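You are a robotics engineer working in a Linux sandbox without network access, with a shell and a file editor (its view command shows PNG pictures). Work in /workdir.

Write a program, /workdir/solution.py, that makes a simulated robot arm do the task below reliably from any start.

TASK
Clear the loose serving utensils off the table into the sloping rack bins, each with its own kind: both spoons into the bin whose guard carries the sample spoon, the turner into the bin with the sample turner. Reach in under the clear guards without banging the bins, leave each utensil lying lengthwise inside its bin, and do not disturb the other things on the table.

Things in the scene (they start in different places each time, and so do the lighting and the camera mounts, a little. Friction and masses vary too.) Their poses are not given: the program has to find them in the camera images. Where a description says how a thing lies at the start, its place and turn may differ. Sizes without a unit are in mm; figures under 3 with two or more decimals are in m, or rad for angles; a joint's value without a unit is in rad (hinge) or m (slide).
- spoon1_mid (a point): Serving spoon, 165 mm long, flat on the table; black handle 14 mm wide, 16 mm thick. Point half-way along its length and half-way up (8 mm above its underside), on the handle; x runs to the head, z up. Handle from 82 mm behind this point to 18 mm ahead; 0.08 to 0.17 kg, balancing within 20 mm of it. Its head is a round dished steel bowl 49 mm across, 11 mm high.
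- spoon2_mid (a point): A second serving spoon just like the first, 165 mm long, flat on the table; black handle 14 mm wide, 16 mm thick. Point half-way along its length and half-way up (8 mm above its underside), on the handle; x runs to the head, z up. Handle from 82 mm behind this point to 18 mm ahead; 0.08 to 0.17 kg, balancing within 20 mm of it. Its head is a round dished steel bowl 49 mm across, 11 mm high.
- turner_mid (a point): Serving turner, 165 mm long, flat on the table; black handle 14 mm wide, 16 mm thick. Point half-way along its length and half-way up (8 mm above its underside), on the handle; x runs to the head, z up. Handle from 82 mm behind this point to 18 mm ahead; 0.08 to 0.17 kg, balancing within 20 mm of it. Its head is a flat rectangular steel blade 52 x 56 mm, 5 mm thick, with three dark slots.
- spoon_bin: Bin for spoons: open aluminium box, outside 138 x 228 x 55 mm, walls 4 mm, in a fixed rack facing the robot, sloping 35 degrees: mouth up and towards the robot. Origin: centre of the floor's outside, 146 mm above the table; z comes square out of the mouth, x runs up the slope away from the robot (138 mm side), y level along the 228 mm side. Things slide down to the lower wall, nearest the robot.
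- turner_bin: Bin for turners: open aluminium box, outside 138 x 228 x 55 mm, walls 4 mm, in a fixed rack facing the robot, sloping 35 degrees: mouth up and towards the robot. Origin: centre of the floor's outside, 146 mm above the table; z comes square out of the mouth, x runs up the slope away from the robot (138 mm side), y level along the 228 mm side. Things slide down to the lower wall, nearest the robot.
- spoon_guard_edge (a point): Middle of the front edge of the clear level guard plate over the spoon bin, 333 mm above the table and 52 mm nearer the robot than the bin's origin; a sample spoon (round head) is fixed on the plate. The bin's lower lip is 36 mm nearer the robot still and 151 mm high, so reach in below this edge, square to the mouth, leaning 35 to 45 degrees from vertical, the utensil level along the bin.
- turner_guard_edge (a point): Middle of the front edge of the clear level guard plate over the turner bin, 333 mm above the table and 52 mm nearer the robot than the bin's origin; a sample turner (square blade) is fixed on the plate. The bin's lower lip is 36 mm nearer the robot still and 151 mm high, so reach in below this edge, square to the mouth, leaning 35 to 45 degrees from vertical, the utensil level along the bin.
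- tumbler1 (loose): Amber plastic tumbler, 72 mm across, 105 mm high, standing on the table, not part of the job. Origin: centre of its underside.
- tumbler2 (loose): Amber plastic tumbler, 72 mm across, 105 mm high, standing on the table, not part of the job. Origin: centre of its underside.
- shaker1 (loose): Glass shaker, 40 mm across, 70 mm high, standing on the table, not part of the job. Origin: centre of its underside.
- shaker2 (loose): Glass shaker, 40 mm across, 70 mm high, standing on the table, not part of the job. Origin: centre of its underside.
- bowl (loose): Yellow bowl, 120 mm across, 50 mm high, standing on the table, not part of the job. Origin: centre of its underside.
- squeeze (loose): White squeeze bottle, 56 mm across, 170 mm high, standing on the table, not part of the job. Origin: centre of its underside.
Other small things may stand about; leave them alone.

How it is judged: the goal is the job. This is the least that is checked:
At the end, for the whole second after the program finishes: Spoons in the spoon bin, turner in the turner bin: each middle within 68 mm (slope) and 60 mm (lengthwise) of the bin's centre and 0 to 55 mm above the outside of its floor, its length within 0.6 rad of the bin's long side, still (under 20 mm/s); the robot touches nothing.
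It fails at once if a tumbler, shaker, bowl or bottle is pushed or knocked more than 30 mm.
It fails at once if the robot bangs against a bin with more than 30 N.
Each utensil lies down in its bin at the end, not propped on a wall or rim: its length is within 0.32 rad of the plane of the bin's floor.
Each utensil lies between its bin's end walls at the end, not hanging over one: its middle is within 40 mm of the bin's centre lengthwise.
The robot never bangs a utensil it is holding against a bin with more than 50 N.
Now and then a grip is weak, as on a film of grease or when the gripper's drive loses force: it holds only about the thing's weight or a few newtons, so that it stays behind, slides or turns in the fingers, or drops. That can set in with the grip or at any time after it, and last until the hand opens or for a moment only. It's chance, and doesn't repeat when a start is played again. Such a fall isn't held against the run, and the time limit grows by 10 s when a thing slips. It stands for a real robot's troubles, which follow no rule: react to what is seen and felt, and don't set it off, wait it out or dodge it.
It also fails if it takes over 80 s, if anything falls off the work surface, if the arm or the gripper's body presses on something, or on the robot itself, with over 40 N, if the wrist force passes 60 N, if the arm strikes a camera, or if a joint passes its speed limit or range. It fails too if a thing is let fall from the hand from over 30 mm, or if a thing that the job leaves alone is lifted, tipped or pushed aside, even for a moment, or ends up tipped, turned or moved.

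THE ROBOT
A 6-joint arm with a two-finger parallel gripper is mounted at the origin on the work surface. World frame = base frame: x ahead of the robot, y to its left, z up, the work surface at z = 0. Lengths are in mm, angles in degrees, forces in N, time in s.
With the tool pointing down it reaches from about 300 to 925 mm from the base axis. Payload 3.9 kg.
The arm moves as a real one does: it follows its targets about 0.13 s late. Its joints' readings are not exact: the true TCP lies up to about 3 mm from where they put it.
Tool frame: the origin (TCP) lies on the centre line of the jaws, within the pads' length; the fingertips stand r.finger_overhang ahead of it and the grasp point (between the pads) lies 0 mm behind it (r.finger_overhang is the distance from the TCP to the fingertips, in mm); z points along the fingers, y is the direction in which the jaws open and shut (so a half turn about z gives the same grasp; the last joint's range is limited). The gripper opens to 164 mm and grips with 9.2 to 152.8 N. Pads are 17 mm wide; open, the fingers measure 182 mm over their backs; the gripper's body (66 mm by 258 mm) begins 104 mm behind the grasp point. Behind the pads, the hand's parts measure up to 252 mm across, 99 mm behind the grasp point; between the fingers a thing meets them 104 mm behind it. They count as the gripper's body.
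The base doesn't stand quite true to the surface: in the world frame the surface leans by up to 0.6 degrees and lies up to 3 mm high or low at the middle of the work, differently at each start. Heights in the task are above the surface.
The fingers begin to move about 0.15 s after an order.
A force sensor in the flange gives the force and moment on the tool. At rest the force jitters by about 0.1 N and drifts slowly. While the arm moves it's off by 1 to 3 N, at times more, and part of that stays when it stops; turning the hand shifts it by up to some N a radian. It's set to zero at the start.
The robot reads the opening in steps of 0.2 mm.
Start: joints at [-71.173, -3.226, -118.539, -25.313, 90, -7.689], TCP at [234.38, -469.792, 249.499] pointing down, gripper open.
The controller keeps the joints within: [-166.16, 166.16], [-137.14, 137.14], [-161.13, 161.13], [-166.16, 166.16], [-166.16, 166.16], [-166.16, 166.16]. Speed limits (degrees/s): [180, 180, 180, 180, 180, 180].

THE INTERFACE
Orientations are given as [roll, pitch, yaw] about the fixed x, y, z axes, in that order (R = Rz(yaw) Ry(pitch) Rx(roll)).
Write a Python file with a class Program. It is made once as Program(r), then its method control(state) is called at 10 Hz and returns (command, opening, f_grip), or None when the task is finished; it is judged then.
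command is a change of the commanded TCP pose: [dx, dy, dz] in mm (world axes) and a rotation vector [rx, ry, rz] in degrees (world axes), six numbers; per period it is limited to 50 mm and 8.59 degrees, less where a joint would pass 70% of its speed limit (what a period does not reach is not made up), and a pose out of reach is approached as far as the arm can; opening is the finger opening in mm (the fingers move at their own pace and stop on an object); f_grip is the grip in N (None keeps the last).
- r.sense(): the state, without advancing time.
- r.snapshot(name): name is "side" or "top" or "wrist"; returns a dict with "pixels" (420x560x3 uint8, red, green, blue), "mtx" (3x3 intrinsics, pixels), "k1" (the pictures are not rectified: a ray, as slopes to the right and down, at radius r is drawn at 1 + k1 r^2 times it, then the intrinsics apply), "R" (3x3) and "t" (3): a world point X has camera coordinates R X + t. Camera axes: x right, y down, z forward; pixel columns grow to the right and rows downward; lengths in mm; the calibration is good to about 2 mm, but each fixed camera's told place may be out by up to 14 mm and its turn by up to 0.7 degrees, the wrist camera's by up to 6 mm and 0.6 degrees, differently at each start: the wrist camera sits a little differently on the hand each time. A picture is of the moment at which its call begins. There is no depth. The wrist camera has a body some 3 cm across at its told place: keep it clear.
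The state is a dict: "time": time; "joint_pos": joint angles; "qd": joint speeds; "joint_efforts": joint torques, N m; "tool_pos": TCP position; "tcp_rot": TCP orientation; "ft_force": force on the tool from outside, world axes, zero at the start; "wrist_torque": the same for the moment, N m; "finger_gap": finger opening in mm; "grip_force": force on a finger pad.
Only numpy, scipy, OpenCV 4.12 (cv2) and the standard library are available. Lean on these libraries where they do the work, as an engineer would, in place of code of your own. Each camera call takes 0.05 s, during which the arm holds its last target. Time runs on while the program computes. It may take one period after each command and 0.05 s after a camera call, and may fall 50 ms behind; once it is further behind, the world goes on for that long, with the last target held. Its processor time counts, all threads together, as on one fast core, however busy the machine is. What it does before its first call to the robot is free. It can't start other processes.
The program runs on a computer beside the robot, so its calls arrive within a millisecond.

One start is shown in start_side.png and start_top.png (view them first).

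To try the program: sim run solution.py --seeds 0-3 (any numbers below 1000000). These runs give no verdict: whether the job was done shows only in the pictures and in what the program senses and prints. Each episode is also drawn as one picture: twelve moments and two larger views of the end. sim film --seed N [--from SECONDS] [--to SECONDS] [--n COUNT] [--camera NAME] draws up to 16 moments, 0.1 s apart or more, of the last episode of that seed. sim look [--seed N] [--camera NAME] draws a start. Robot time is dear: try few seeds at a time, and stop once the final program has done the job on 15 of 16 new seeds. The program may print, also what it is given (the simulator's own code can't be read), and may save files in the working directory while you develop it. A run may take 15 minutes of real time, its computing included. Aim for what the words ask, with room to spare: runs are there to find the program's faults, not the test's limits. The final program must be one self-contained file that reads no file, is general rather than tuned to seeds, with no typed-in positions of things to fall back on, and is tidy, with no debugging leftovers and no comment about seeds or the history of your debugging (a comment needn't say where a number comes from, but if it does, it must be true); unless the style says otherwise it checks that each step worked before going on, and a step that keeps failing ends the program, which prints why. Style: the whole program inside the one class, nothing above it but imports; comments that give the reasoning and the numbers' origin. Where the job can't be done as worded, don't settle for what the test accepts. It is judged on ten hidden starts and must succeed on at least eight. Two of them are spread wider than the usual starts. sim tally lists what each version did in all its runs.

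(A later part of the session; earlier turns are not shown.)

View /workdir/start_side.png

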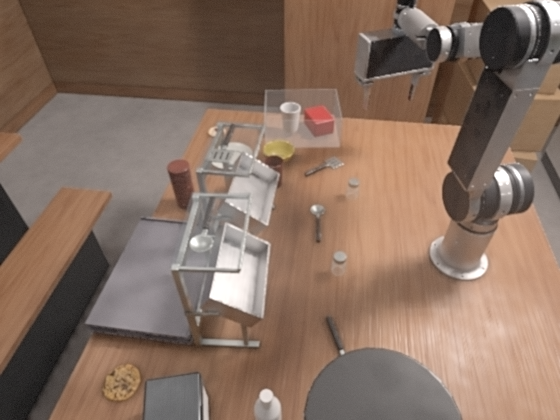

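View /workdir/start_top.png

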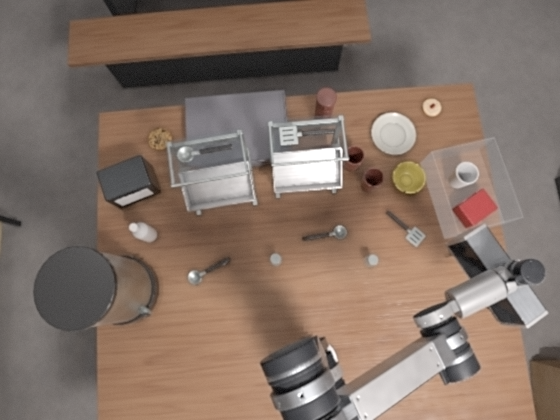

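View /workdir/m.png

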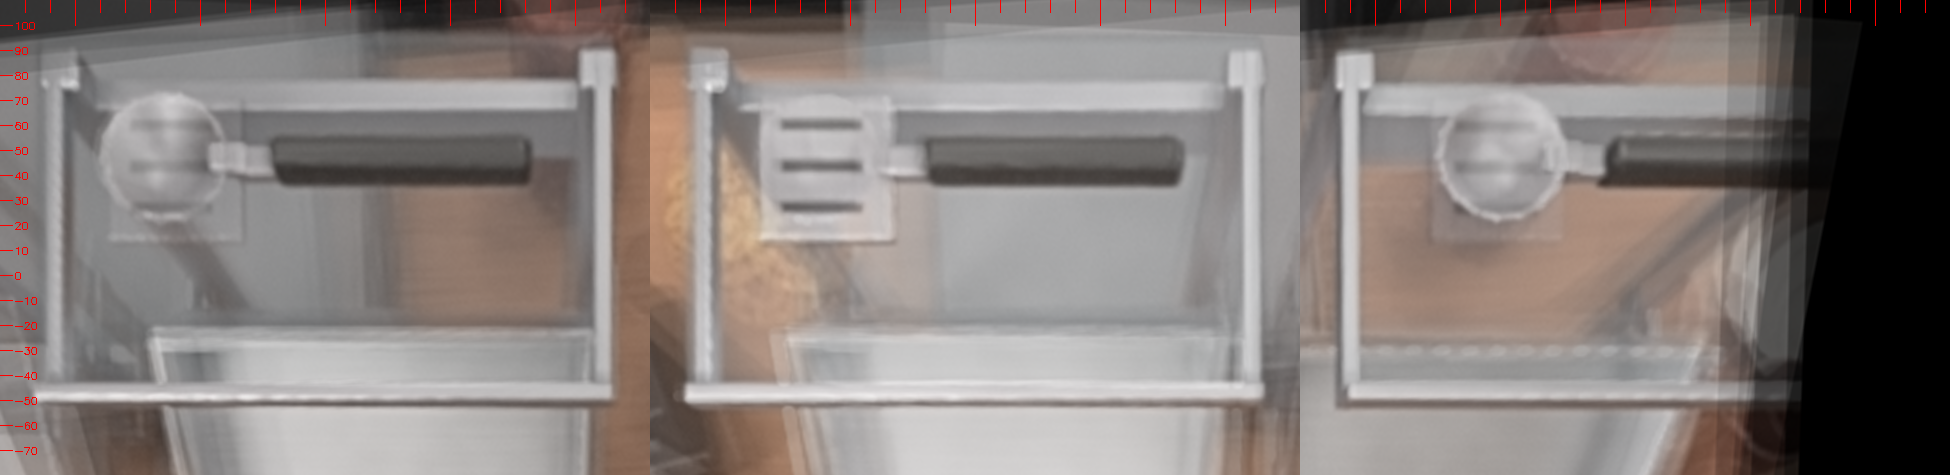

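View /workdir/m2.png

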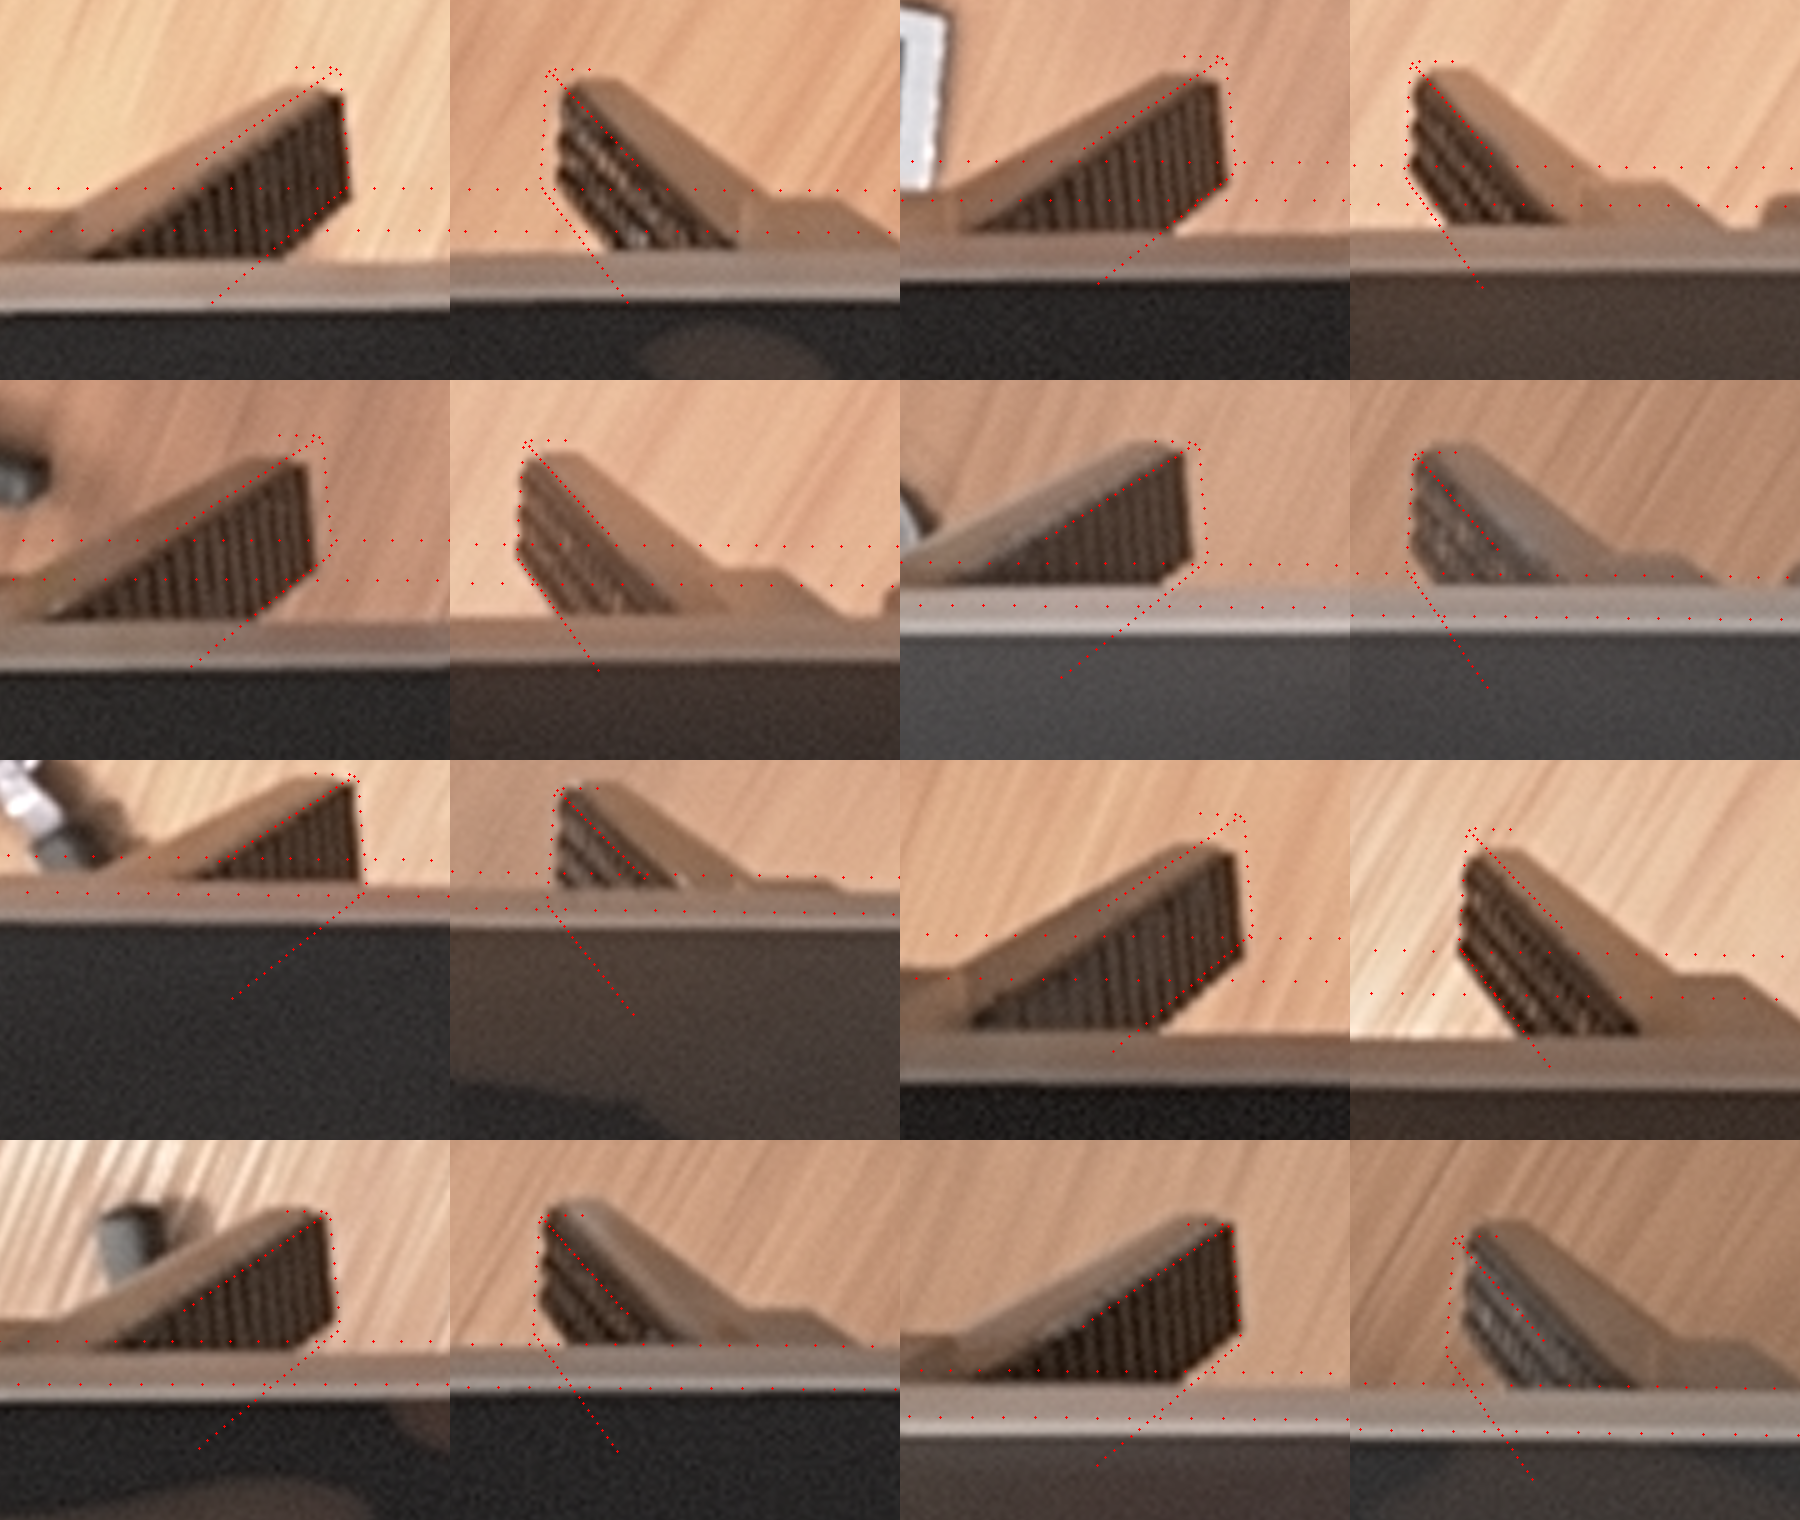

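```bash
cd /workdir; cat > ins.py <<'E'
import numpy as np, heapq, pickle
from scipy.optimize import minimize
c35,s35=np.cos(np.radians(35)),np.sin(np.radians(35))
Bn=lambda x,z:np.array([x*c35-z*s35,146+x*s35+z*c35])
def seg(a,b,n): return np.linspace(a,b,n)
BIN=np.vstack([seg(Bn(-69,0),Bn(-69,55),15),seg(Bn(-65,4),Bn(-65,55),25),seg(Bn(-65,4),Bn(65,4),60),seg(Bn(65,4),Bn(65,55),15)])
a=np.linspace(0,2*np.pi,16);GU=np.vstack([np.c_[-48+4.5*np.cos(a),333.5+4.5*np.sin(a)],seg([-48,331],[88,331],40)])
def box(l,b,hw,b0,b1):
    dx=abs(l)-hw;dz=abs(b-(b0+b1)/2)-(b1-b0)/2
    return np.hypot(np.maximum(dx,0),np.maximum(dz,0))+np.minimum(np.maximum(dx,dz),0)
def clear(u,z,th,g=14):
    c,s=np.cos(np.radians(th)),np.sin(np.radians(th));o=[]
    for P in (GU,BIN):
        d=P-[u,z];l=d@[c,s];b=d@[-s,c]
        o.append(min(box(l,b,129,104,237).min(),box(l,b,126,99,104).min(),box(l,b,g/2+7,-11,30).min(),box(l,b,g/2+9.5,30,90).min()))
    o.append(box(l,b,28,-13.5,-2).min())
    return o
def j3(u,z,th,X):
    c,s=np.cos(np.radians(th)),np.sin(np.radians(th))
    r=np.sqrt((X+u-294.29*s)**2-70.23**2)-222.65*c;h=z+294.29*c-222.65*s-273.52
    return np.degrees(np.arccos(np.clip((r*r+h*h-422.98**2-355.59**2)/(2*422.98*355.59),-1,1))),r,h+273.5
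if __name__=='__main__':
  for th in (35,40,45,50,55,58,60,65):
    o=[]
    for zb in (26,32,40):
        best=max(((min(clear(*Bn(x,zb),th,20)[:2]),x) for x in np.arange(-60,10,.5)))
        o.append((zb,best[1],round(best[0],1),np.round(clear(*Bn(best[1],zb),th,20)[2],1).item(),round((Bn(best[1],zb)[1]+99*np.cos(np.radians(th))-129*np.sin(np.radians(th))))))
    print(th,np.array(o).tolist())
  # best (u,th) per height of the TCP over the bin floor
  for X in (610,640):
   print(X)
   for zb in (30,40,50,60,70,80,90,100,120,140,160):
    best=None
    for th in range(10,62,2):
        for x in np.arange(-110,20,2.):
            u,z=Bn(x,zb);cl=clear(u,z,th);q,r,h=j3(u,z,th,X)
            sc=min(cl[0],cl[1],cl[2]+3,(161-q)*2,14)+.01*(161-q)
            if best is None or sc>best[0]: best=(sc,zb,x,th,u,z,*cl,q,r,h)
    print(np.round(best,1).tolist())
E
python3 ins.py; python3 -c "
import pickle,numpy as np
np.set_printoptions(suppress=True,linewidth=200)
log,sh=pickle.load(open('data/sv0.pkl','rb'))
for st,p,R in log[:26]: print(round(st['time'],2),p.round(1),st['tool_pos'].round(1),st['ft_force'].round(1),st['wrist_torque'].round(2))
log,sh=pickle.load(open('data/p1.pkl','rb'))
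print([round(l[0]['finger_gap']) for l in log[12:40]])"
```

```text
35 [[26.0, -56.5, -8.8, -5.1, 142.0], [32.0, -56.5, -8.8, -5.1, 147.0], [40.0, -56.5, -8.8, -5.1, 153.0]]
40 [[26.0, -49.0, -3.2, -5.7, 132.0], [32.0, -49.5, -3.6, -5.5, 137.0], [40.0, -50.0, -3.4, -5.0, 143.0]]
45 [[26.0, -40.0, 0.1, -1.8, 123.0], [32.0, -42.5, 1.2, -3.9, 127.0], [40.0, -43.5, 1.1, -4.6, 133.0]]
50 [[26.0, -32.5, 4.0, 1.7, 113.0], [32.0, -34.5, 4.0, 4.0, 117.0], [40.0, -37.5, 5.2, 1.3, 122.0]]
55 [[26.0, -25.0, 5.9, 0.3, 104.0], [32.0, -27.5, 7.5, 5.8, 108.0], [40.0, -30.5, 8.6, 8.9, 112.0]]
58 [[26.0, -19.5, 5.3, -0.7, 99.0], [32.0, -23.5, 9.6, 4.7, 102.0], [40.0, -25.0, 11.4, 12.6, 107.0]]
60 [[26.0, -13.5, 5.0, -1.4, 97.0], [32.0, -20.5, 10.9, 4.0, 98.0], [40.0, -22.0, 13.1, 12.0, 104.0]]
65 [[26.0, -4.0, 4.1, -2.3, 90.0], [32.0, -15.0, 10.0, 2.4, 89.0], [40.0, -13.0, 18.0, 10.3, 96.0]]
610
[13.6, 30.0, -110.0, 50.0, -107.3, 107.5, 78.0, 24.6, 10.5, 153.0, 125.1, 126.1]
[14.2, 40.0, -24.0, 60.0, -42.6, 165.0, 15.5, 14.3, 12.0, 144.3, 193.2, 119.3]
[14.2, 50.0, -20.0, 60.0, -45.1, 175.5, 15.4, 23.1, 20.5, 145.6, 190.7, 129.8]
[14.1, 60.0, -2.0, 60.0, -36.1, 194.0, 14.4, 40.1, 31.9, 146.1, 199.9, 148.3]
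[14.1, 70.0, 18.0, 60.0, -25.4, 213.7, 15.0, 31.6, 21.6, 146.1, 210.8, 168.0]
[14.1, 80.0, 18.0, 60.0, -31.1, 221.9, 24.1, 36.3, 29.3, 147.6, 205.0, 176.2]
[14.1, 90.0, 18.0, 60.0, -36.9, 230.0, 33.2, 42.9, 38.1, 149.0, 199.1, 184.4]
[14.1, 100.0, 18.0, 36.0, -42.6, 238.2, 14.3, 47.4, 37.1, 148.7, 208.0, 345.4]
[14.3, 120.0, 6.0, 14.0, -63.9, 247.7, 15.2, 70.4, 56.7, 131.3, 253.6, 479.4]
[14.3, 140.0, 10.0, 10.0, -72.1, 266.4, 14.4, 83.6, 70.4, 126.0, 262.4, 517.6]
[14.4, 160.0, 18.0, 10.0, -77.0, 287.4, 15.6, 97.3, 85.4, 124.1, 257.5, 538.5]
640
[14.1, 30.0, -110.0, 46.0, -107.3, 107.5, 70.4, 25.2, 11.0, 151.9, 158.5, 151.7]
[14.2, 40.0, -24.0, 60.0, -42.6, 165.0, 15.5, 14.3, 12.0, 140.3, 223.9, 119.3]
[14.2, 50.0, -20.0, 60.0, -45.1, 175.5, 15.4, 23.1, 20.5, 141.6, 221.4, 129.8]
[14.2, 60.0, -2.0, 60.0, -36.1, 194.0, 14.4, 40.1, 31.9, 141.8, 230.6, 148.3]
[14.2, 70.0, 18.0, 60.0, -25.4, 213.7, 15.0, 31.6, 21.6, 141.6, 241.5, 168.0]
[14.2, 80.0, 18.0, 60.0, -31.1, 221.9, 24.1, 36.3, 29.3, 143.0, 235.6, 176.2]
[14.2, 90.0, 18.0, 60.0, -36.9, 230.0, 33.2, 42.9, 38.1, 144.4, 229.8, 184.4]
[14.2, 100.0, 18.0, 36.0, -42.6, 238.2, 14.3, 47.4, 37.1, 144.0, 238.4, 345.4]
[14.3, 120.0, 6.0, 14.0, -63.9, 247.7, 15.2, 70.4, 56.7, 127.3, 283.9, 479.4]
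[14.4, 140.0, 10.0, 10.0, -72.1, 266.4, 14.4, 83.6, 70.4, 122.2, 292.7, 517.6]
[14.4, 160.0, 18.0, 10.0, -77.0, 287.4, 15.6, 97.3, 85.4, 120.4, 287.8, 538.5]
0.0 [ 234.3 -469.7  249.4] [ 234.3 -469.7  249.4] [0. 0. 0.] [-0. -0.  0.]
0.25 [ 237.9 -465.3  253.1] [ 234.7 -469.2  250. ] [-0.8 -1.1 -0.8] [-0.09  0.08 -0.01]
0.35 [ 248.2 -452.5  263.8] [ 238.2 -464.8  253.5] [-1.7 -0.5 -1.1] [-0.17  0.16 -0.03]
0.45 [ 264.3 -432.6  280.4] [ 247.3 -453.8  262.8] [-1.8 -1.6 -1.2] [-0.18  0.17 -0.01]
0.55 [ 284.7 -407.6  301.4] [ 262.2 -436.2  277.9] [-2.3 -0.9 -2.5] [-0.12  0.15  0.  ]
0.65 [ 307.2 -379.8  324.7] [ 281.5 -413.2  297.6] [-2.7  0.3 -0.7] [-0.08  0.12  0.  ]
0.75 [ 329.7 -352.1  348. ] [ 303.3 -387.   320.1] [-4.  -1.   0.4] [-0.02  0.11  0.02]
0.85 [ 350. -327.  369.] [ 325.3 -360.   343. ] [-2.5 -0.8  0.3] [0.05 0.06 0.02]
0.95 [ 366.1 -307.2  385.6] [ 345.5 -334.9  364.2] [-3.8 -0.3  0. ] [0.09 0.06 0.03]
1.05 [ 376.4 -294.4  396.3] [ 361.8 -314.1  381.5] [-3.4  0.8  0.8] [0.14 0.02 0.05]
1.15 [ 380. -290.  400.] [ 372.9 -299.8  393.3] [-3.1  1.   1.1] [0.17 0.02 0.04]
1.25 [ 380. -290.  400.] [ 378.1 -292.8  398.7] [-4.3  0.2  0.7] [0.1  0.08 0.05]
1.35 [ 380. -290.  400.] [ 379.5 -290.6  400.1] [-4.9 -0.7 -0. ] [0.01 0.14 0.04]
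1.45 [ 380. -290.  400.] [ 379.7 -290.2  400.4] [-5.1 -0.5 -0.3] [-0.01  0.17  0.04]
1.7 [ 382.7 -283.7  401.5] [ 380.2 -289.5  400.4] [-5.5 -1.9 -0.8] [-0.14  0.22  0.03]
1.8 [ 390.5 -265.4  405.8] [ 383.1 -283.4  401.8] [-5.7 -3.3 -1.1] [-0.3   0.25  0.01]
1.9 [ 402.5 -237.5  412.5] [ 390.2 -267.5  405.5] [-5.3 -3.4 -1. ] [-0.24  0.32 -0.  ]
2.0 [ 417.2 -203.2  420.7] [ 401.4 -242.4  411.7] [-6.2 -2.9 -1. ] [-0.15  0.45  0.01]
2.1 [ 432.8 -166.8  429.3] [ 415.5 -210.6  419.5] [-6.6 -2.3 -0.5] [-0.06  0.58  0.01]
2.2 [ 447.5 -132.5  437.5] [ 430.6 -175.7  428. ] [-8.1 -1.6 -1.3] [0.05 0.74 0.05]
2.3 [ 459.5 -104.6  444.2] [ 445.  -141.9  436.2] [-7.1 -0.3 -1. ] [0.1  0.88 0.07]
2.4 [467.3 -86.3 448.5] [ 456.9 -113.3  443. ] [-7.1 -0.9 -2.5] [0.14 1.   0.12]
2.5 [470. -80. 450.] [464.9 -93.2 447.7] [-7.5 -1.  -2.3] [0.14 1.07 0.12]
2.6 [470. -80. 450.] [468.7 -83.5 449.8] [-7.5 -1.9 -2.5] [0.06 1.13 0.1 ]
2.7 [470. -80. 450.] [469.7 -80.8 450.1] [-7.6 -2.8 -3. ] [-0.07  1.17  0.06]
2.8 [470. -80. 450.] [469.9 -80.4 450.1] [-7.5 -3.4 -2.9] [-0.11  1.19  0.03]
[164, 164, 164, 164, 164, 161, 148, 133, 118, 104, 89, 74, 59, 44, 29, 17, 14, 14, 14, 14, 14, 14, 14, 14, 14, 14, 14, 14]
```

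```bash
mkdir -p /workdir/src; cd /workdir/src; cat > a_head.py <<'E'
import itertools
from types import SimpleNamespace

import cv2
import numpy as np
from scipy import ndimage, optimize
from scipy.spatial import cKDTree
from scipy.spatial.transform import Rotation


class Program:
    class Trouble(Exception):
        """A step has failed for good; the message says why."""

    # Arm: shoulder height, upper arm, forearm, sideways offset, wrist link and
    # wrist-to-TCP length, fitted to logged joint angles and TCP poses.
    SHOULDER, UPPER, FORE, SIDE, LINK, TOOL = 273.52, 422.98, 355.59, 70.23, 222.65, 294.29

    SLOPE = np.radians(35)
    BIN_AXES = np.array([[np.cos(SLOPE), 0, -np.sin(SLOPE)], [0, 1, 0],
                         [np.sin(SLOPE), 0, np.cos(SLOPE)]])
    ROD = (-48.0, 333.5, 4.0)
    SAMPLE = (41.0, 345.0, 7.5)
    PANEL = (33.0, -116.0)
    PAD = (0.0, 7.0, 9.5)

    def __init__(self, r):
        cv2.setNumThreads(1)
        self.r = r
        self.lens = {}
        self.mount = {"wrist": np.zeros(6), "top": np.zeros(6)}
        self.table = np.eye(4)
        self.racks = []
        self.opening, self.grip = 164.0, 30.0
        self.steps = self.run()

E
cat > b_geom.py <<'E'
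    # ------------------------------------------------------------------ geometry

    @staticmethod
    def rigid(turn=(0, 0, 0), shift=(0, 0, 0)):
        """4x4 transform from a rotation vector (rad) and a shift."""
        T = np.eye(4)
        T[:3, :3] = cv2.Rodrigues(np.array(turn, float))[0]
        T[:3, 3] = shift
        return T

    @staticmethod
    def apply(T, points):
        return np.asarray(points, float) @ T[:3, :3].T + T[:3, 3]

    @classmethod
    def flat(cls, x, y, heading):
        """Frame of a thing that stands on the table, turned by `heading` degrees."""
        return cls.rigid((0, 0, np.radians(heading)), (x, y, 0))

    @classmethod
    def in_bin(cls, points):
        """Bin coordinates to rack coordinates (level, on the table under the bin's origin)."""
        return np.asarray(points, float) @ cls.BIN_AXES.T + (0, 0, 146)

    @staticmethod
    def line(a, b, step):
        n = max(2, int(np.linalg.norm(np.subtract(b, a)) / step) + 1)
        return np.linspace(a, b, n)

    @staticmethod
    def ring(x, y, z, radius, step):
        a = np.linspace(0, 2 * np.pi, int(2 * np.pi * radius / step) + 1, endpoint=False)
        return np.c_[x + radius * np.cos(a), y + radius * np.sin(a), np.full(len(a), z)]

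    @staticmethod
    def wrap(angle):
        return (angle + 180) % 360 - 180

    @staticmethod
    def axes(poses):
        """Tool axes of poses [x, y, z, tilt x, tilt y, yaw]: the hand points down, is turned by
        yaw and then tilted. Yaw is not wrapped, so a straight line between two such poses
        never takes the last joint the wrong way round."""
        poses = np.atleast_2d(poses)
        yaw, zero = np.radians(poses[:, 5]), np.zeros(len(poses))
        c, s = np.cos(yaw), np.sin(yaw)
        down = np.array([[c, s, zero], [s, -c, zero], [zero, zero, zero - 1]]).transpose(2, 0, 1)
        return Rotation.from_rotvec(np.c_[poses[:, 3:5], zero], degrees=True).as_matrix() @ down

    @classmethod
    def frame(cls, pose):
        T = np.eye(4)
        T[:3, :3], T[:3, 3] = cls.axes(pose)[0], pose[:3]
        return T

    @staticmethod
    def leaning(position, yaw, lean=0.0, towards=0.0):
        """Pose with the fingers swung by `lean` from straight down towards a compass direction."""
        a = np.radians(towards)
        return np.r_[position, lean * np.sin(a), -lean * np.cos(a), yaw]

    @classmethod
    def joints(cls, poses):
        """Joint angles (degrees) on the arm's starting branch, and the places of joint 4."""
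        poses = np.atleast_2d(poses)
        R = cls.axes(poses)
        wrist = poses[:, :3] - cls.TOOL * R[:, :, 2]
        reach = np.maximum(np.hypot(wrist[:, 0], wrist[:, 1]), cls.SIDE + 1)
        q1 = np.arctan2(wrist[:, 1], wrist[:, 0]) - np.arcsin(cls.SIDE / reach)
        ahead = np.c_[np.cos(q1), np.sin(q1), 0 * q1]
        left = np.c_[-np.sin(q1), np.cos(q1), 0 * q1]
        pitch = np.arctan2(-R[:, 2, 2], (R[:, :, 2] * ahead).sum(1))
        link = np.sin(pitch)[:, None] * ahead + np.cos(pitch)[:, None] * (0, 0, 1)
        joint4 = wrist - cls.LINK * link
        out, up = (joint4 * ahead).sum(1), joint4[:, 2] - cls.SHOULDER
        cos3 = (out**2 + up**2 - cls.UPPER**2 - cls.FORE**2) / (2 * cls.UPPER * cls.FORE)
        bend = np.arccos(np.clip(cos3, -1, 1))
        q2 = np.arctan2(out, up) - np.arctan2(cls.FORE * np.sin(bend),
                                              cls.UPPER + cls.FORE * np.cos(bend))
        q5 = np.pi / 2 + np.arcsin((R[:, :, 2] * left).sum(1))
        q6 = np.arctan2(-(R[:, :, 1] * link).sum(1), (R[:, :, 0] * link).sum(1))
        q = np.degrees(np.c_[q1, q2, -bend, pitch - q2 - bend, q5, q6])
        nominal = q[:, 0] - poses[:, 5]
        q[:, 5] = nominal + cls.wrap(q[:, 5] - nominal)
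        return q, joint4

E
cat > c_see.py <<'E'
    # ------------------------------------------------------------------ pictures

    def look(self, name):
        """Take a picture and sort its pixels by colour.

        Log colour ratios do not change with exposure or shadow. On the red/blue ratio wood
        stands at about 0.45 and steel, glass, black and white at 0; across it the tumblers
        lie on the red side of wood and the bowl far on the yellow side."""
        state, shot = self.r.sense(), self.r.snapshot(name)
        K = np.array(shot["mtx"], float)
        height, width = shot["pixels"].shape[:2]
        if name not in self.lens:
            self.lens[name] = cv2.initUndistortRectifyMap(
                K, np.array([shot["k1"], 0, 0, 0]), None, K, (width, height), cv2.CV_32FC2)[0]
        rgb = cv2.remap(shot["pixels"], self.lens[name], None, cv2.INTER_CUBIC,
                        borderMode=cv2.BORDER_REPLICATE).astype(np.float32)
        red, green, blue = cv2.split(cv2.log(cv2.GaussianBlur(rgb, (0, 0), 0.6) + 8))
        warm, hue, light = red - blue, green - (red + blue) / 2, (red + green + blue) / 3
        wood = np.s_[:height // 2:4, ::4] if name == "wrist" else np.s_[height // 3::4, ::4]
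        woody = (warm[wood] > 0.25) & (abs(hue[wood]) < 0.1)
        level, tint = 0.45, -0.03
        if woody.sum() > 200:
            level, tint = float(np.median(warm[wood][woody])), float(np.median(hue[wood][woody]))
        hue = cv2.GaussianBlur(hue - warm * (tint / level), (0, 0), 0.8)
        told, tool = np.eye(4), self.tool_frame(state)
        told[:3, :3], told[:3, 3] = shot["R"], shot["t"]
        view = SimpleNamespace(
            name=name, K=K, told=told, tool=tool, gap=state["finger_gap"], light=light,
            grey=np.clip(1.25 - 1.5 * warm / level, 0, 1),
            red=np.clip(-hue / 0.04 - 0.4, 0, 1), yellow=np.clip(hue / 0.1 - 0.6, 0, 1))
        view.other = np.maximum(view.grey, np.maximum(view.red, view.yellow))
        both = cv2.merge([light, 1.5 * warm])
        view.dx = cv2.Sobel(both, -1, 1, 0, scale=1 / 8)
        view.dy = cv2.Sobel(both, -1, 0, 1, scale=1 / 8)
        self.mask_hand(view)
        return view

    def tool_frame(self, state):
        T = np.eye(4)
        T[:3, :3] = Rotation.from_euler("xyz", state["tcp_rot"], degrees=True).as_matrix()
        T[:3, 3] = state["tool_pos"]
        return T

    def camera(self, view, frame=None):
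        """3x4 projection from table coordinates, or from a frame given in world coordinates."""
        fix = self.mount[view.name]
        T = self.rigid(np.radians(fix[:3]), fix[3:]) @ view.told
        return view.K @ (T @ (self.table if frame is None else frame))[:3]

    @staticmethod
    def project(P, points):
        p = points @ P[:, :3].T + P[:, 3]
        return p[..., :2] / np.maximum(p[..., 2:], 1)

    def mask_hand(self, view):
        """Mark the pixels that show the scene rather than the hand."""
        view.seen = np.zeros(view.light.shape, np.float32)
        view.seen[5:-5, 7:-7] = 1
        if view.name == "wrist":
            P, half = self.camera(view, view.tool), view.gap / 2
            parts = [list(itertools.product((35, -60), (-200, 200), (-104, -150)))]
            for side in (-1, 1):
                tip = itertools.product((-11, 11), (side * (half - 2), side * (half + 10)), (12,))
                root = itertools.product((-20, 20), (side * (half - 2), side * (half + 15)), (-85,))
                slide = itertools.product((-23, 23), (side * half, side * (half + 48)), (-85, -104))
                parts += [list(tip) + list(root), list(slide)]
            for part in parts:
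                corners = self.project(P, np.array(part, float)).astype(np.int32)
                cv2.fillConvexPoly(view.seen, cv2.convexHull(corners), 0)

    # The part of the table that is mapped: everything the hand can get near.
    MAP_X, MAP_Y = (120, 860), (-680, 680)

    def plan_view(self, view, image, z, cell):
        """Redraw a picture as a map (rows along x, columns along y) of the level plane at z."""
        to_table = np.array([[0, cell, self.MAP_X[0]], [cell, 0, self.MAP_Y[0]], [0, 0, z], [0, 0, 1]])
        size = int(np.ptp(self.MAP_Y) / cell), int(np.ptp(self.MAP_X) / cell)
        return cv2.warpPerspective(image, self.camera(view) @ to_table, size,
                                   flags=cv2.INTER_LINEAR | cv2.WARP_INVERSE_MAP)

    def section(self, views, colour, z, cell):
        """Cross-section at height z of the things of one colour. A point inside such a thing
        has that colour from every side, so the view that shows least of it decides."""
        least, count = 1, 0
        for view in views:
            seen = self.plan_view(view, view.seen, z, cell) > 0.99
            least = np.minimum(least, np.where(seen, self.plan_view(view, getattr(view, colour), z, cell), 1))
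            count = count + seen
        return np.where(count > 0, least, 0).astype(np.float32)

    def map_point(self, row, column, cell):
        return np.array([self.MAP_X[0] + row * cell, self.MAP_Y[0] + column * cell], float).T

    @staticmethod
    def sample(image, pixels):
        pixels = np.asarray(pixels, np.float32)
        flat = pixels if pixels.ndim == 3 else pixels[None]
        values = cv2.remap(image, flat, None, cv2.INTER_LINEAR)
        return values if pixels.ndim == 3 else values[0]

    # ------------------------------------------------------------------ fitting outlines

    def outline(self, edges, step):
        """Sample edges (start, end, radius, shade). A radius moves the edge sideways in the
        picture, to the flank of a rod; shade is 1 or -1 if one side is known to be the darker."""
        rows = []
        for a, b, radius, shade in edges:
            points = self.line(a, b, step)
            along = (points[-1] - points[0]) / np.linalg.norm(points[-1] - points[0])
            rows.append(np.c_[points, np.tile([*along, radius, shade], (len(points), 1))])
        rows = np.vstack(rows)
        return SimpleNamespace(points=rows[:, :3], along=rows[:, 3:6], radius=rows[:, 6], shade=rows[:, 7])

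    def rack_outline(self):
        """The bin's rim, the guard's front rod and the black handle of the sample."""
        rim = self.in_bin([(-69, -114, 55), (-69, 114, 55), (69, 114, 55), (69, -114, 55)])
        edges = [(rim[i], rim[(i + 1) % 4], 0, 0) for i in range(4)]
        for side in (-1, 1):
            x, z, radius = self.ROD
            edges.append(((x, -100, z), (x, 100, z), side * radius, 0))
            x, z, radius = self.SAMPLE
            edges.append(((x, -75, z), (x, 10, z), side * radius, side))
        return self.outline(edges, 7)

    def hand_outline(self, gap):
        """The dark pads' tips and near edges, and the edge of the black panel on the body."""
        (x, z), (inset, near, far) = self.PANEL, self.PAD
        edges = [((x, -60, z), (x, 90, z), 0, -1)]
        for side in (-1, 1):
            y, tip = side * (gap / 2 + inset), self.r.finger_overhang
            edges += [((5, y, tip), (-4, y, tip), 0, side),
                      ((near, y, tip - 6), (far, y, tip - 36), 0, -side)]
        return self.outline(edges, 3)

    def match(self, view, P, model, window, masked):
        """Look across each point of an outline for the edge in the picture. Returns the
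        normals, where along them the points should lie, and how clear each edge is."""
        pixels = self.project(P, model.points)
        along = self.project(P, model.points + model.along) - pixels
        normal = np.c_[-along[:, 1], along[:, 0]] / np.linalg.norm(along, axis=1)[:, None].clip(1e-6)
        flank = model.radius * view.K[0, 0] / (model.points @ P[2, :3] + P[2, 3]).clip(1)
        offsets = np.arange(-window, window + 0.01, 0.25)
        scan = pixels[:, None] + (flank[:, None] + offsets)[..., None] * normal[:, None]
        slope = (self.sample(view.dx, scan) * normal[:, None, :1]
                 + self.sample(view.dy, scan) * normal[:, None, 1:])
        shade = model.shade[:, None]
        strength = np.where(shade == 0, np.linalg.norm(slope, axis=2), slope[..., 0] * shade)
        if masked:
            strength = strength * (self.sample(view.seen, scan).min(axis=1, keepdims=True) > 0.99)
        strength = ndimage.gaussian_filter1d(strength, 2, axis=1)
        inner = strength[:, 1:-1]
        peak = (inner >= strength[:, 2:]) & (inner > strength[:, :-2]) & (inner > 0.012)
        score = peak * inner * np.exp(-0.5 * (offsets[1:-1] / (0.7 * window)) ** 2)
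        best = score.argmax(axis=1)
        clear = np.clip(inner[np.arange(len(best)), best] / 0.06, 0, 1) * peak.any(axis=1)
        return normal, (pixels * normal).sum(1) + offsets[best + 1], clear

    def fit_outlines(self, start, mean, spread, sightings, windows):
        """Adjust parameters, held to mean +- spread, until outlines lie on the pictures' edges.
        sightings(p) lists (view, projection, outline, is it part of the scene).
        Returns the parameters and, per sighting, how many points ended within a pixel."""
        p = np.array(start, float)
        for window in windows:
            # The hand is near the camera, so the same error moves it by more pixels.
            found = [self.match(view, P, model, window * (1 if scene else 2.5), scene)
                     for view, P, model, scene in sightings(p)]
            normal, goal, clear = (np.concatenate(column) for column in zip(*found))

            def miss(q):
                pixels = np.vstack([self.project(P, model.points) for _, P, model, _ in sightings(q)])
                return (pixels * normal).sum(1) - goal

            error = miss(p)
            J = np.array([(miss(p + 0.01 * e) - error) / 0.01 for e in np.eye(len(p))]).T
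            step = np.zeros(len(p))
            for scale in (1.0, 0.5, 0.3, 0.3):
                # Neighbouring points err together, so each counts for a sixth of a measurement.
                weight = clear / 6 / (1 + ((error + J @ step) / (scale * window)) ** 2)
                step = -np.linalg.solve(J.T @ (J * weight[:, None]) + np.diag(spread ** -2.0),
                                        J.T @ (weight * error) + (p - mean) / spread ** 2)
            p = p + step
        good = (abs(miss(p)) < 1) & (clear > 0)
        return p, [part.sum() for part in np.split(good, np.cumsum([len(f[1]) for f in found])[:-1])]

    # ------------------------------------------------------------------ racks and calibration

    def spot_racks(self, views):
        """Rough [x, y, heading] of both racks, right one first: slide a drawing of a rack's
        straight edges over maps of edge strength made at those edges' heights."""
        cell = 4
        edges = [(151, (-88, -110), (-88, 110)), (231, (25, -110), (25, 110)),
                 (333, (-48, -110), (-48, 110))]
        for y in (-112, 112):
            edges += [(333, (-44, y), (80, y)), (171, (-88, y), (-32, y)), (211, (-32, y), (25, y))]
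        strength = {}
        for z, lengthwise in {(z, a[0] == b[0]) for z, a, b in edges}:
            total, count = 0, 0
            for view in views:
                picture = self.plan_view(view, cv2.merge([view.light, view.grey]), z, cell)
                seen = cv2.erode(self.plan_view(view, view.seen, z, cell), np.ones((5, 5))) > 0.99
                across, along = (abs(cv2.Sobel(picture, -1, *order)).sum(axis=2) for order in ((0, 1), (1, 0)))
                total = total + seen * np.clip((across - along) * (1 if lengthwise else -1) / 0.7, -1, 1)
                count = count + seen
            mean = (total / np.maximum(count, 1)).astype(np.float32)
            strength[z, lengthwise] = np.pad(cv2.GaussianBlur(mean, (0, 0), 0.8), 45)
        rows, columns = mean.shape
        headings = np.arange(-20, 21, 2.0)
        score = np.zeros((len(headings), rows, columns), np.float32)
        for k, heading in enumerate(headings):
            turn = self.flat(0, 0, heading)[:2, :2]
            for z, a, b in edges:
                for i, j in np.rint(self.line(a, b, 18) @ turn.T / cell).astype(int) + 45:
                    score[k] += strength[z, a[0] == b[0]][i:i + rows, j:j + columns]
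        racks = []
        for _ in range(2):
            k, i, j = np.unravel_index(score.argmax(), score.shape)
            racks.append([*self.map_point(i, j, cell), headings[k]])
            score[:, :, max(0, j - 55):j + 55] = -np.inf  # racks are 228 mm wide and can't overlap
        return np.array(sorted(racks, key=lambda rack: rack[1]))

    def calibrate(self, near, facing, top):
        """Fit both cameras' mounting errors, the table's plane and the racks' places together.
        The hand's outline ties the wrist camera to the fingers; the racks tie in the rest."""
        rough, from_top = self.spot_racks(facing), self.spot_racks([top])
        rack_model, hand_model = self.rack_outline(), self.hand_outline(near[0].gap)

        def sightings(p):
            self.mount = {"wrist": p[:6], "top": p[6:12]}
            middle = np.array([550.0, 0, 0])  # the table's height is told for the middle of the work
            self.table = self.rigid(np.radians([*p[12:14], 0]), middle + (0, 0, p[14])) @ self.rigid(shift=-middle)
            frames = [self.flat(*p[15:18]), self.flat(*p[18:21])]
            cameras = [(view, self.camera(view)) for view in facing + near + [top]]
            return ([(view, P @ T, rack_model, True) for T in frames for view, P in cameras]
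                    + [(view, self.camera(view, view.tool), hand_model, False) for view in near])

        # Spreads are about 0.6 of the told bounds on the errors; the racks are left free.
        spread = np.repeat([0.4, 3.5, 0.45, 9, 0.35, 2, 100], [3, 3, 3, 3, 2, 1, 6])
        mean = np.r_[np.zeros(15), rough.ravel()]
        start = mean.copy()
        start[9:12] = top.told[:3, :2] @ (from_top - rough)[:, :2].mean(axis=0)
        p, good = self.fit_outlines(start, mean, spread, sightings, (7, 7, 5, 4, 3, 2, 2))
        count = len(facing + near) + 1
        if min(sum(good[:count]), sum(good[count:2 * count])) < 150:
            raise self.Trouble("the racks could not be made out")
        for view in near + facing:
            self.mask_hand(view)
        self.racks = [SimpleNamespace(frame=self.flat(*place), heading=place[2], load=[])
                      for place in (p[15:18], p[18:21])]
        return p, good

    def read_samples(self, views):
        """The turner's bin is the one whose sample shows the three dark slots."""
        slots = np.array([[(42 + x, y, 339) for x in np.arange(-2, 3) * 8.0] for y in range(48, 72, 4)])
        stripes = []
        for rack in self.racks:
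            contrast = []
            for view in views:
                pixels = self.project(self.camera(view) @ rack.frame, slots)
                if self.sample(view.seen, pixels).min() > 0.99:
                    row = self.sample(view.light, pixels).mean(axis=0)
                    contrast.append(row[1::2].min() - row[::2].max())
            stripes.append(np.mean(contrast) if contrast else np.nan)
        if not abs(stripes[0] - stripes[1]) > 0.05:
            raise self.Trouble("the samples on the guards could not be told apart")
        for rack, value in zip(self.racks, stripes):
            rack.kind = "turner" if value == max(stripes) else "spoon"
        return stripes

E
cat > ../off.py <<'E'
import pickle,numpy as np,cv2,time,glob,types,os
np.set_printoptions(suppress=True,linewidth=220,precision=2)
def build():
    src=''.join(open(f).read() for f in sorted(glob.glob('/workdir/src/[a-z]_*.py')))
    if 'def run(' not in src: src+='    def run(self): return None\n'
    m=types.ModuleType('sol'); exec(compile(src,'sol','exec'),m.__dict__); return m.Program
Program=build()
class R:
    finger_overhang=11.0
    def sense(s): return s.cur[0]
    def snapshot(s,n): return s.cur[1][n]
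def load(s):
    log,sh=pickle.load(open(f'/workdir/data/{s}.pkl','rb')); r=R(); r.cur=sh[0]; p=Program(r)
    def look(i,n='wrist'):
        r.cur=sh[i]; v=p.look(n); c=sh[i][1][n]; v.rgb=cv2.remap(c['pixels'],p.lens[n],None,2); return v
    return p,look,sh
SEEDS=(0,1,5,7,10,15,18,23)
E
cat > ../t5.py <<'E'
from off import *
log,sh=pickle.load(open('data/p1.pkl','rb'))
print(Program.joints(Program.leaning([480,99.7,400.5],90,50,0))[0],sh[6][0]['joint_pos'])
ims=[]
for s in SEEDS:
    p,look,sh=load(f'sv{s}');t0=time.time()
    V=[look(i) for i in range(6)];top=look(0,'top');t1=time.time()
    par,good=p.calibrate([V[1],V[3],V[5]],[V[2],V[4]],top);t2=time.time()
    print(s,par,np.array(good),np.array(p.read_samples([V[2],V[4],top])),round(t1-t0,2),round(t2-t1,2))
    v=V[1];im=cv2.resize(v.rgb,None,fx=5,fy=5,interpolation=2)
    for q in p.project(p.camera(v,v.tool),p.hand_outline(v.gap).points): cv2.circle(im,tuple(np.round((q+.5)*5-.5).astype(int).tolist()),1,(255,0,0),-1)
    m=cv2.resize(v.seen,None,fx=5,fy=5);im[(m>.3)&(m<.7)]=(0,0,255)
    a=im[1100:1480];ims.append(np.hstack([a[:,350:800],a[:,1780:2230]]))
cv2.imwrite('m2.png',np.hstack([np.vstack(ims[:4]),np.vstack(ims[4:])])[...,::-1])
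E
cd ..; python3 t5.py
```

View /workdir/m2.png

```text
[[   6.5   -17.   -153.62  -96.44   85.02  -85.81]] [   6.47  -16.96 -153.65  -96.55   85.07  -85.79]
0 [  0.49  -0.61  -0.18   4.1    5.39  -3.43   0.13  -0.03   0.6    1.26  -2.08  -7.99   0.24  -0.11   0.13 648.06 -35.79  -5.05 654.75 305.01   2.61] [126  99  28  47  34 146  36 113   0  34  58 175  68  67  69] [-0.29  0.3 ] 0.16 0.25
1 [  0.18  -0.52  -0.11  -0.99   3.64  -3.04  -0.29  -0.39   0.06  -5.41   6.28  -4.49   0.21   0.58  -0.89 651.    -8.85   3.26 630.2  266.21   4.2 ] [142 127   0  41  37 117  33 155   0  32  88 145  68  63  64] [-0.33  0.03] 0.16 0.24
5 [  0.51  -0.3    0.27   3.4   -2.81  -0.63   0.1    0.02   0.44   1.03   5.36   2.1    0.06  -0.31  -1.76 655.85 -10.7   -5.05 626.96 277.24  -2.81] [112  94  20  50  41 140  43 118   0  44  59 156  68  65  70] [ 0.27 -0.45] 0.09 0.24
7 [  0.06  -0.25  -0.14   0.51   1.4   -3.5   -0.17   0.04  -0.22   1.8   -1.84   3.1    0.18   0.23   0.16 637.53 -21.38  -1.41 635.94 266.74  -1.53] [151  90  38  41  33 126  39 153   0  42  91 129  69  70  73] [-0.17 -0.03] 0.09 0.24
10 [  0.28  -0.59  -0.12  -0.56   3.84   0.13  -0.12  -0.13   0.27  -1.78   3.29  -3.7    0.28   0.48   0.46 661.67 -38.33  -4.11 643.4  268.83   4.23] [130 112  14  42  37 164  32 141   0  19  80 153  68  64  63] [-0.45  0.12] 0.09 0.24
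15 [ -0.04  -0.62   0.17  -2.27   0.77  -5.41  -0.2   -0.17   0.09  -2.01  -4.69   5.94   0.2    0.45  -2.43 649.14 -10.19  -5.1  644.4  266.6   -1.73] [115 136  22  46  38 132  32 137   0  37  87 129  69  68  66] [-0.14  0.05] 0.09 0.24
18 [  0.49  -0.51   0.42   4.05   6.14  -6.39   0.08  -0.15   0.12  -1.99  -0.32  -2.77   0.28  -0.02   0.08 636.56 -13.42   0.97 659.12 287.37  -4.83] [114 105  27  42  40 147   9 145   0  32  66 166  72  74  70] [ 0.11 -0.2 ] 0.09 0.25
23 [  0.12  -0.23   0.31   2.64   3.64  -6.63  -0.21   0.17   0.42   3.92  -4.11   4.17   0.01   0.3    1.44 649.98 -17.79  -4.48 648.06 302.92  -3.07] [ 80 120  34  44  34 117  32 124   0  35  74 136  69  72  71] [-0.14 -0.  ] 0.09 0.24
```

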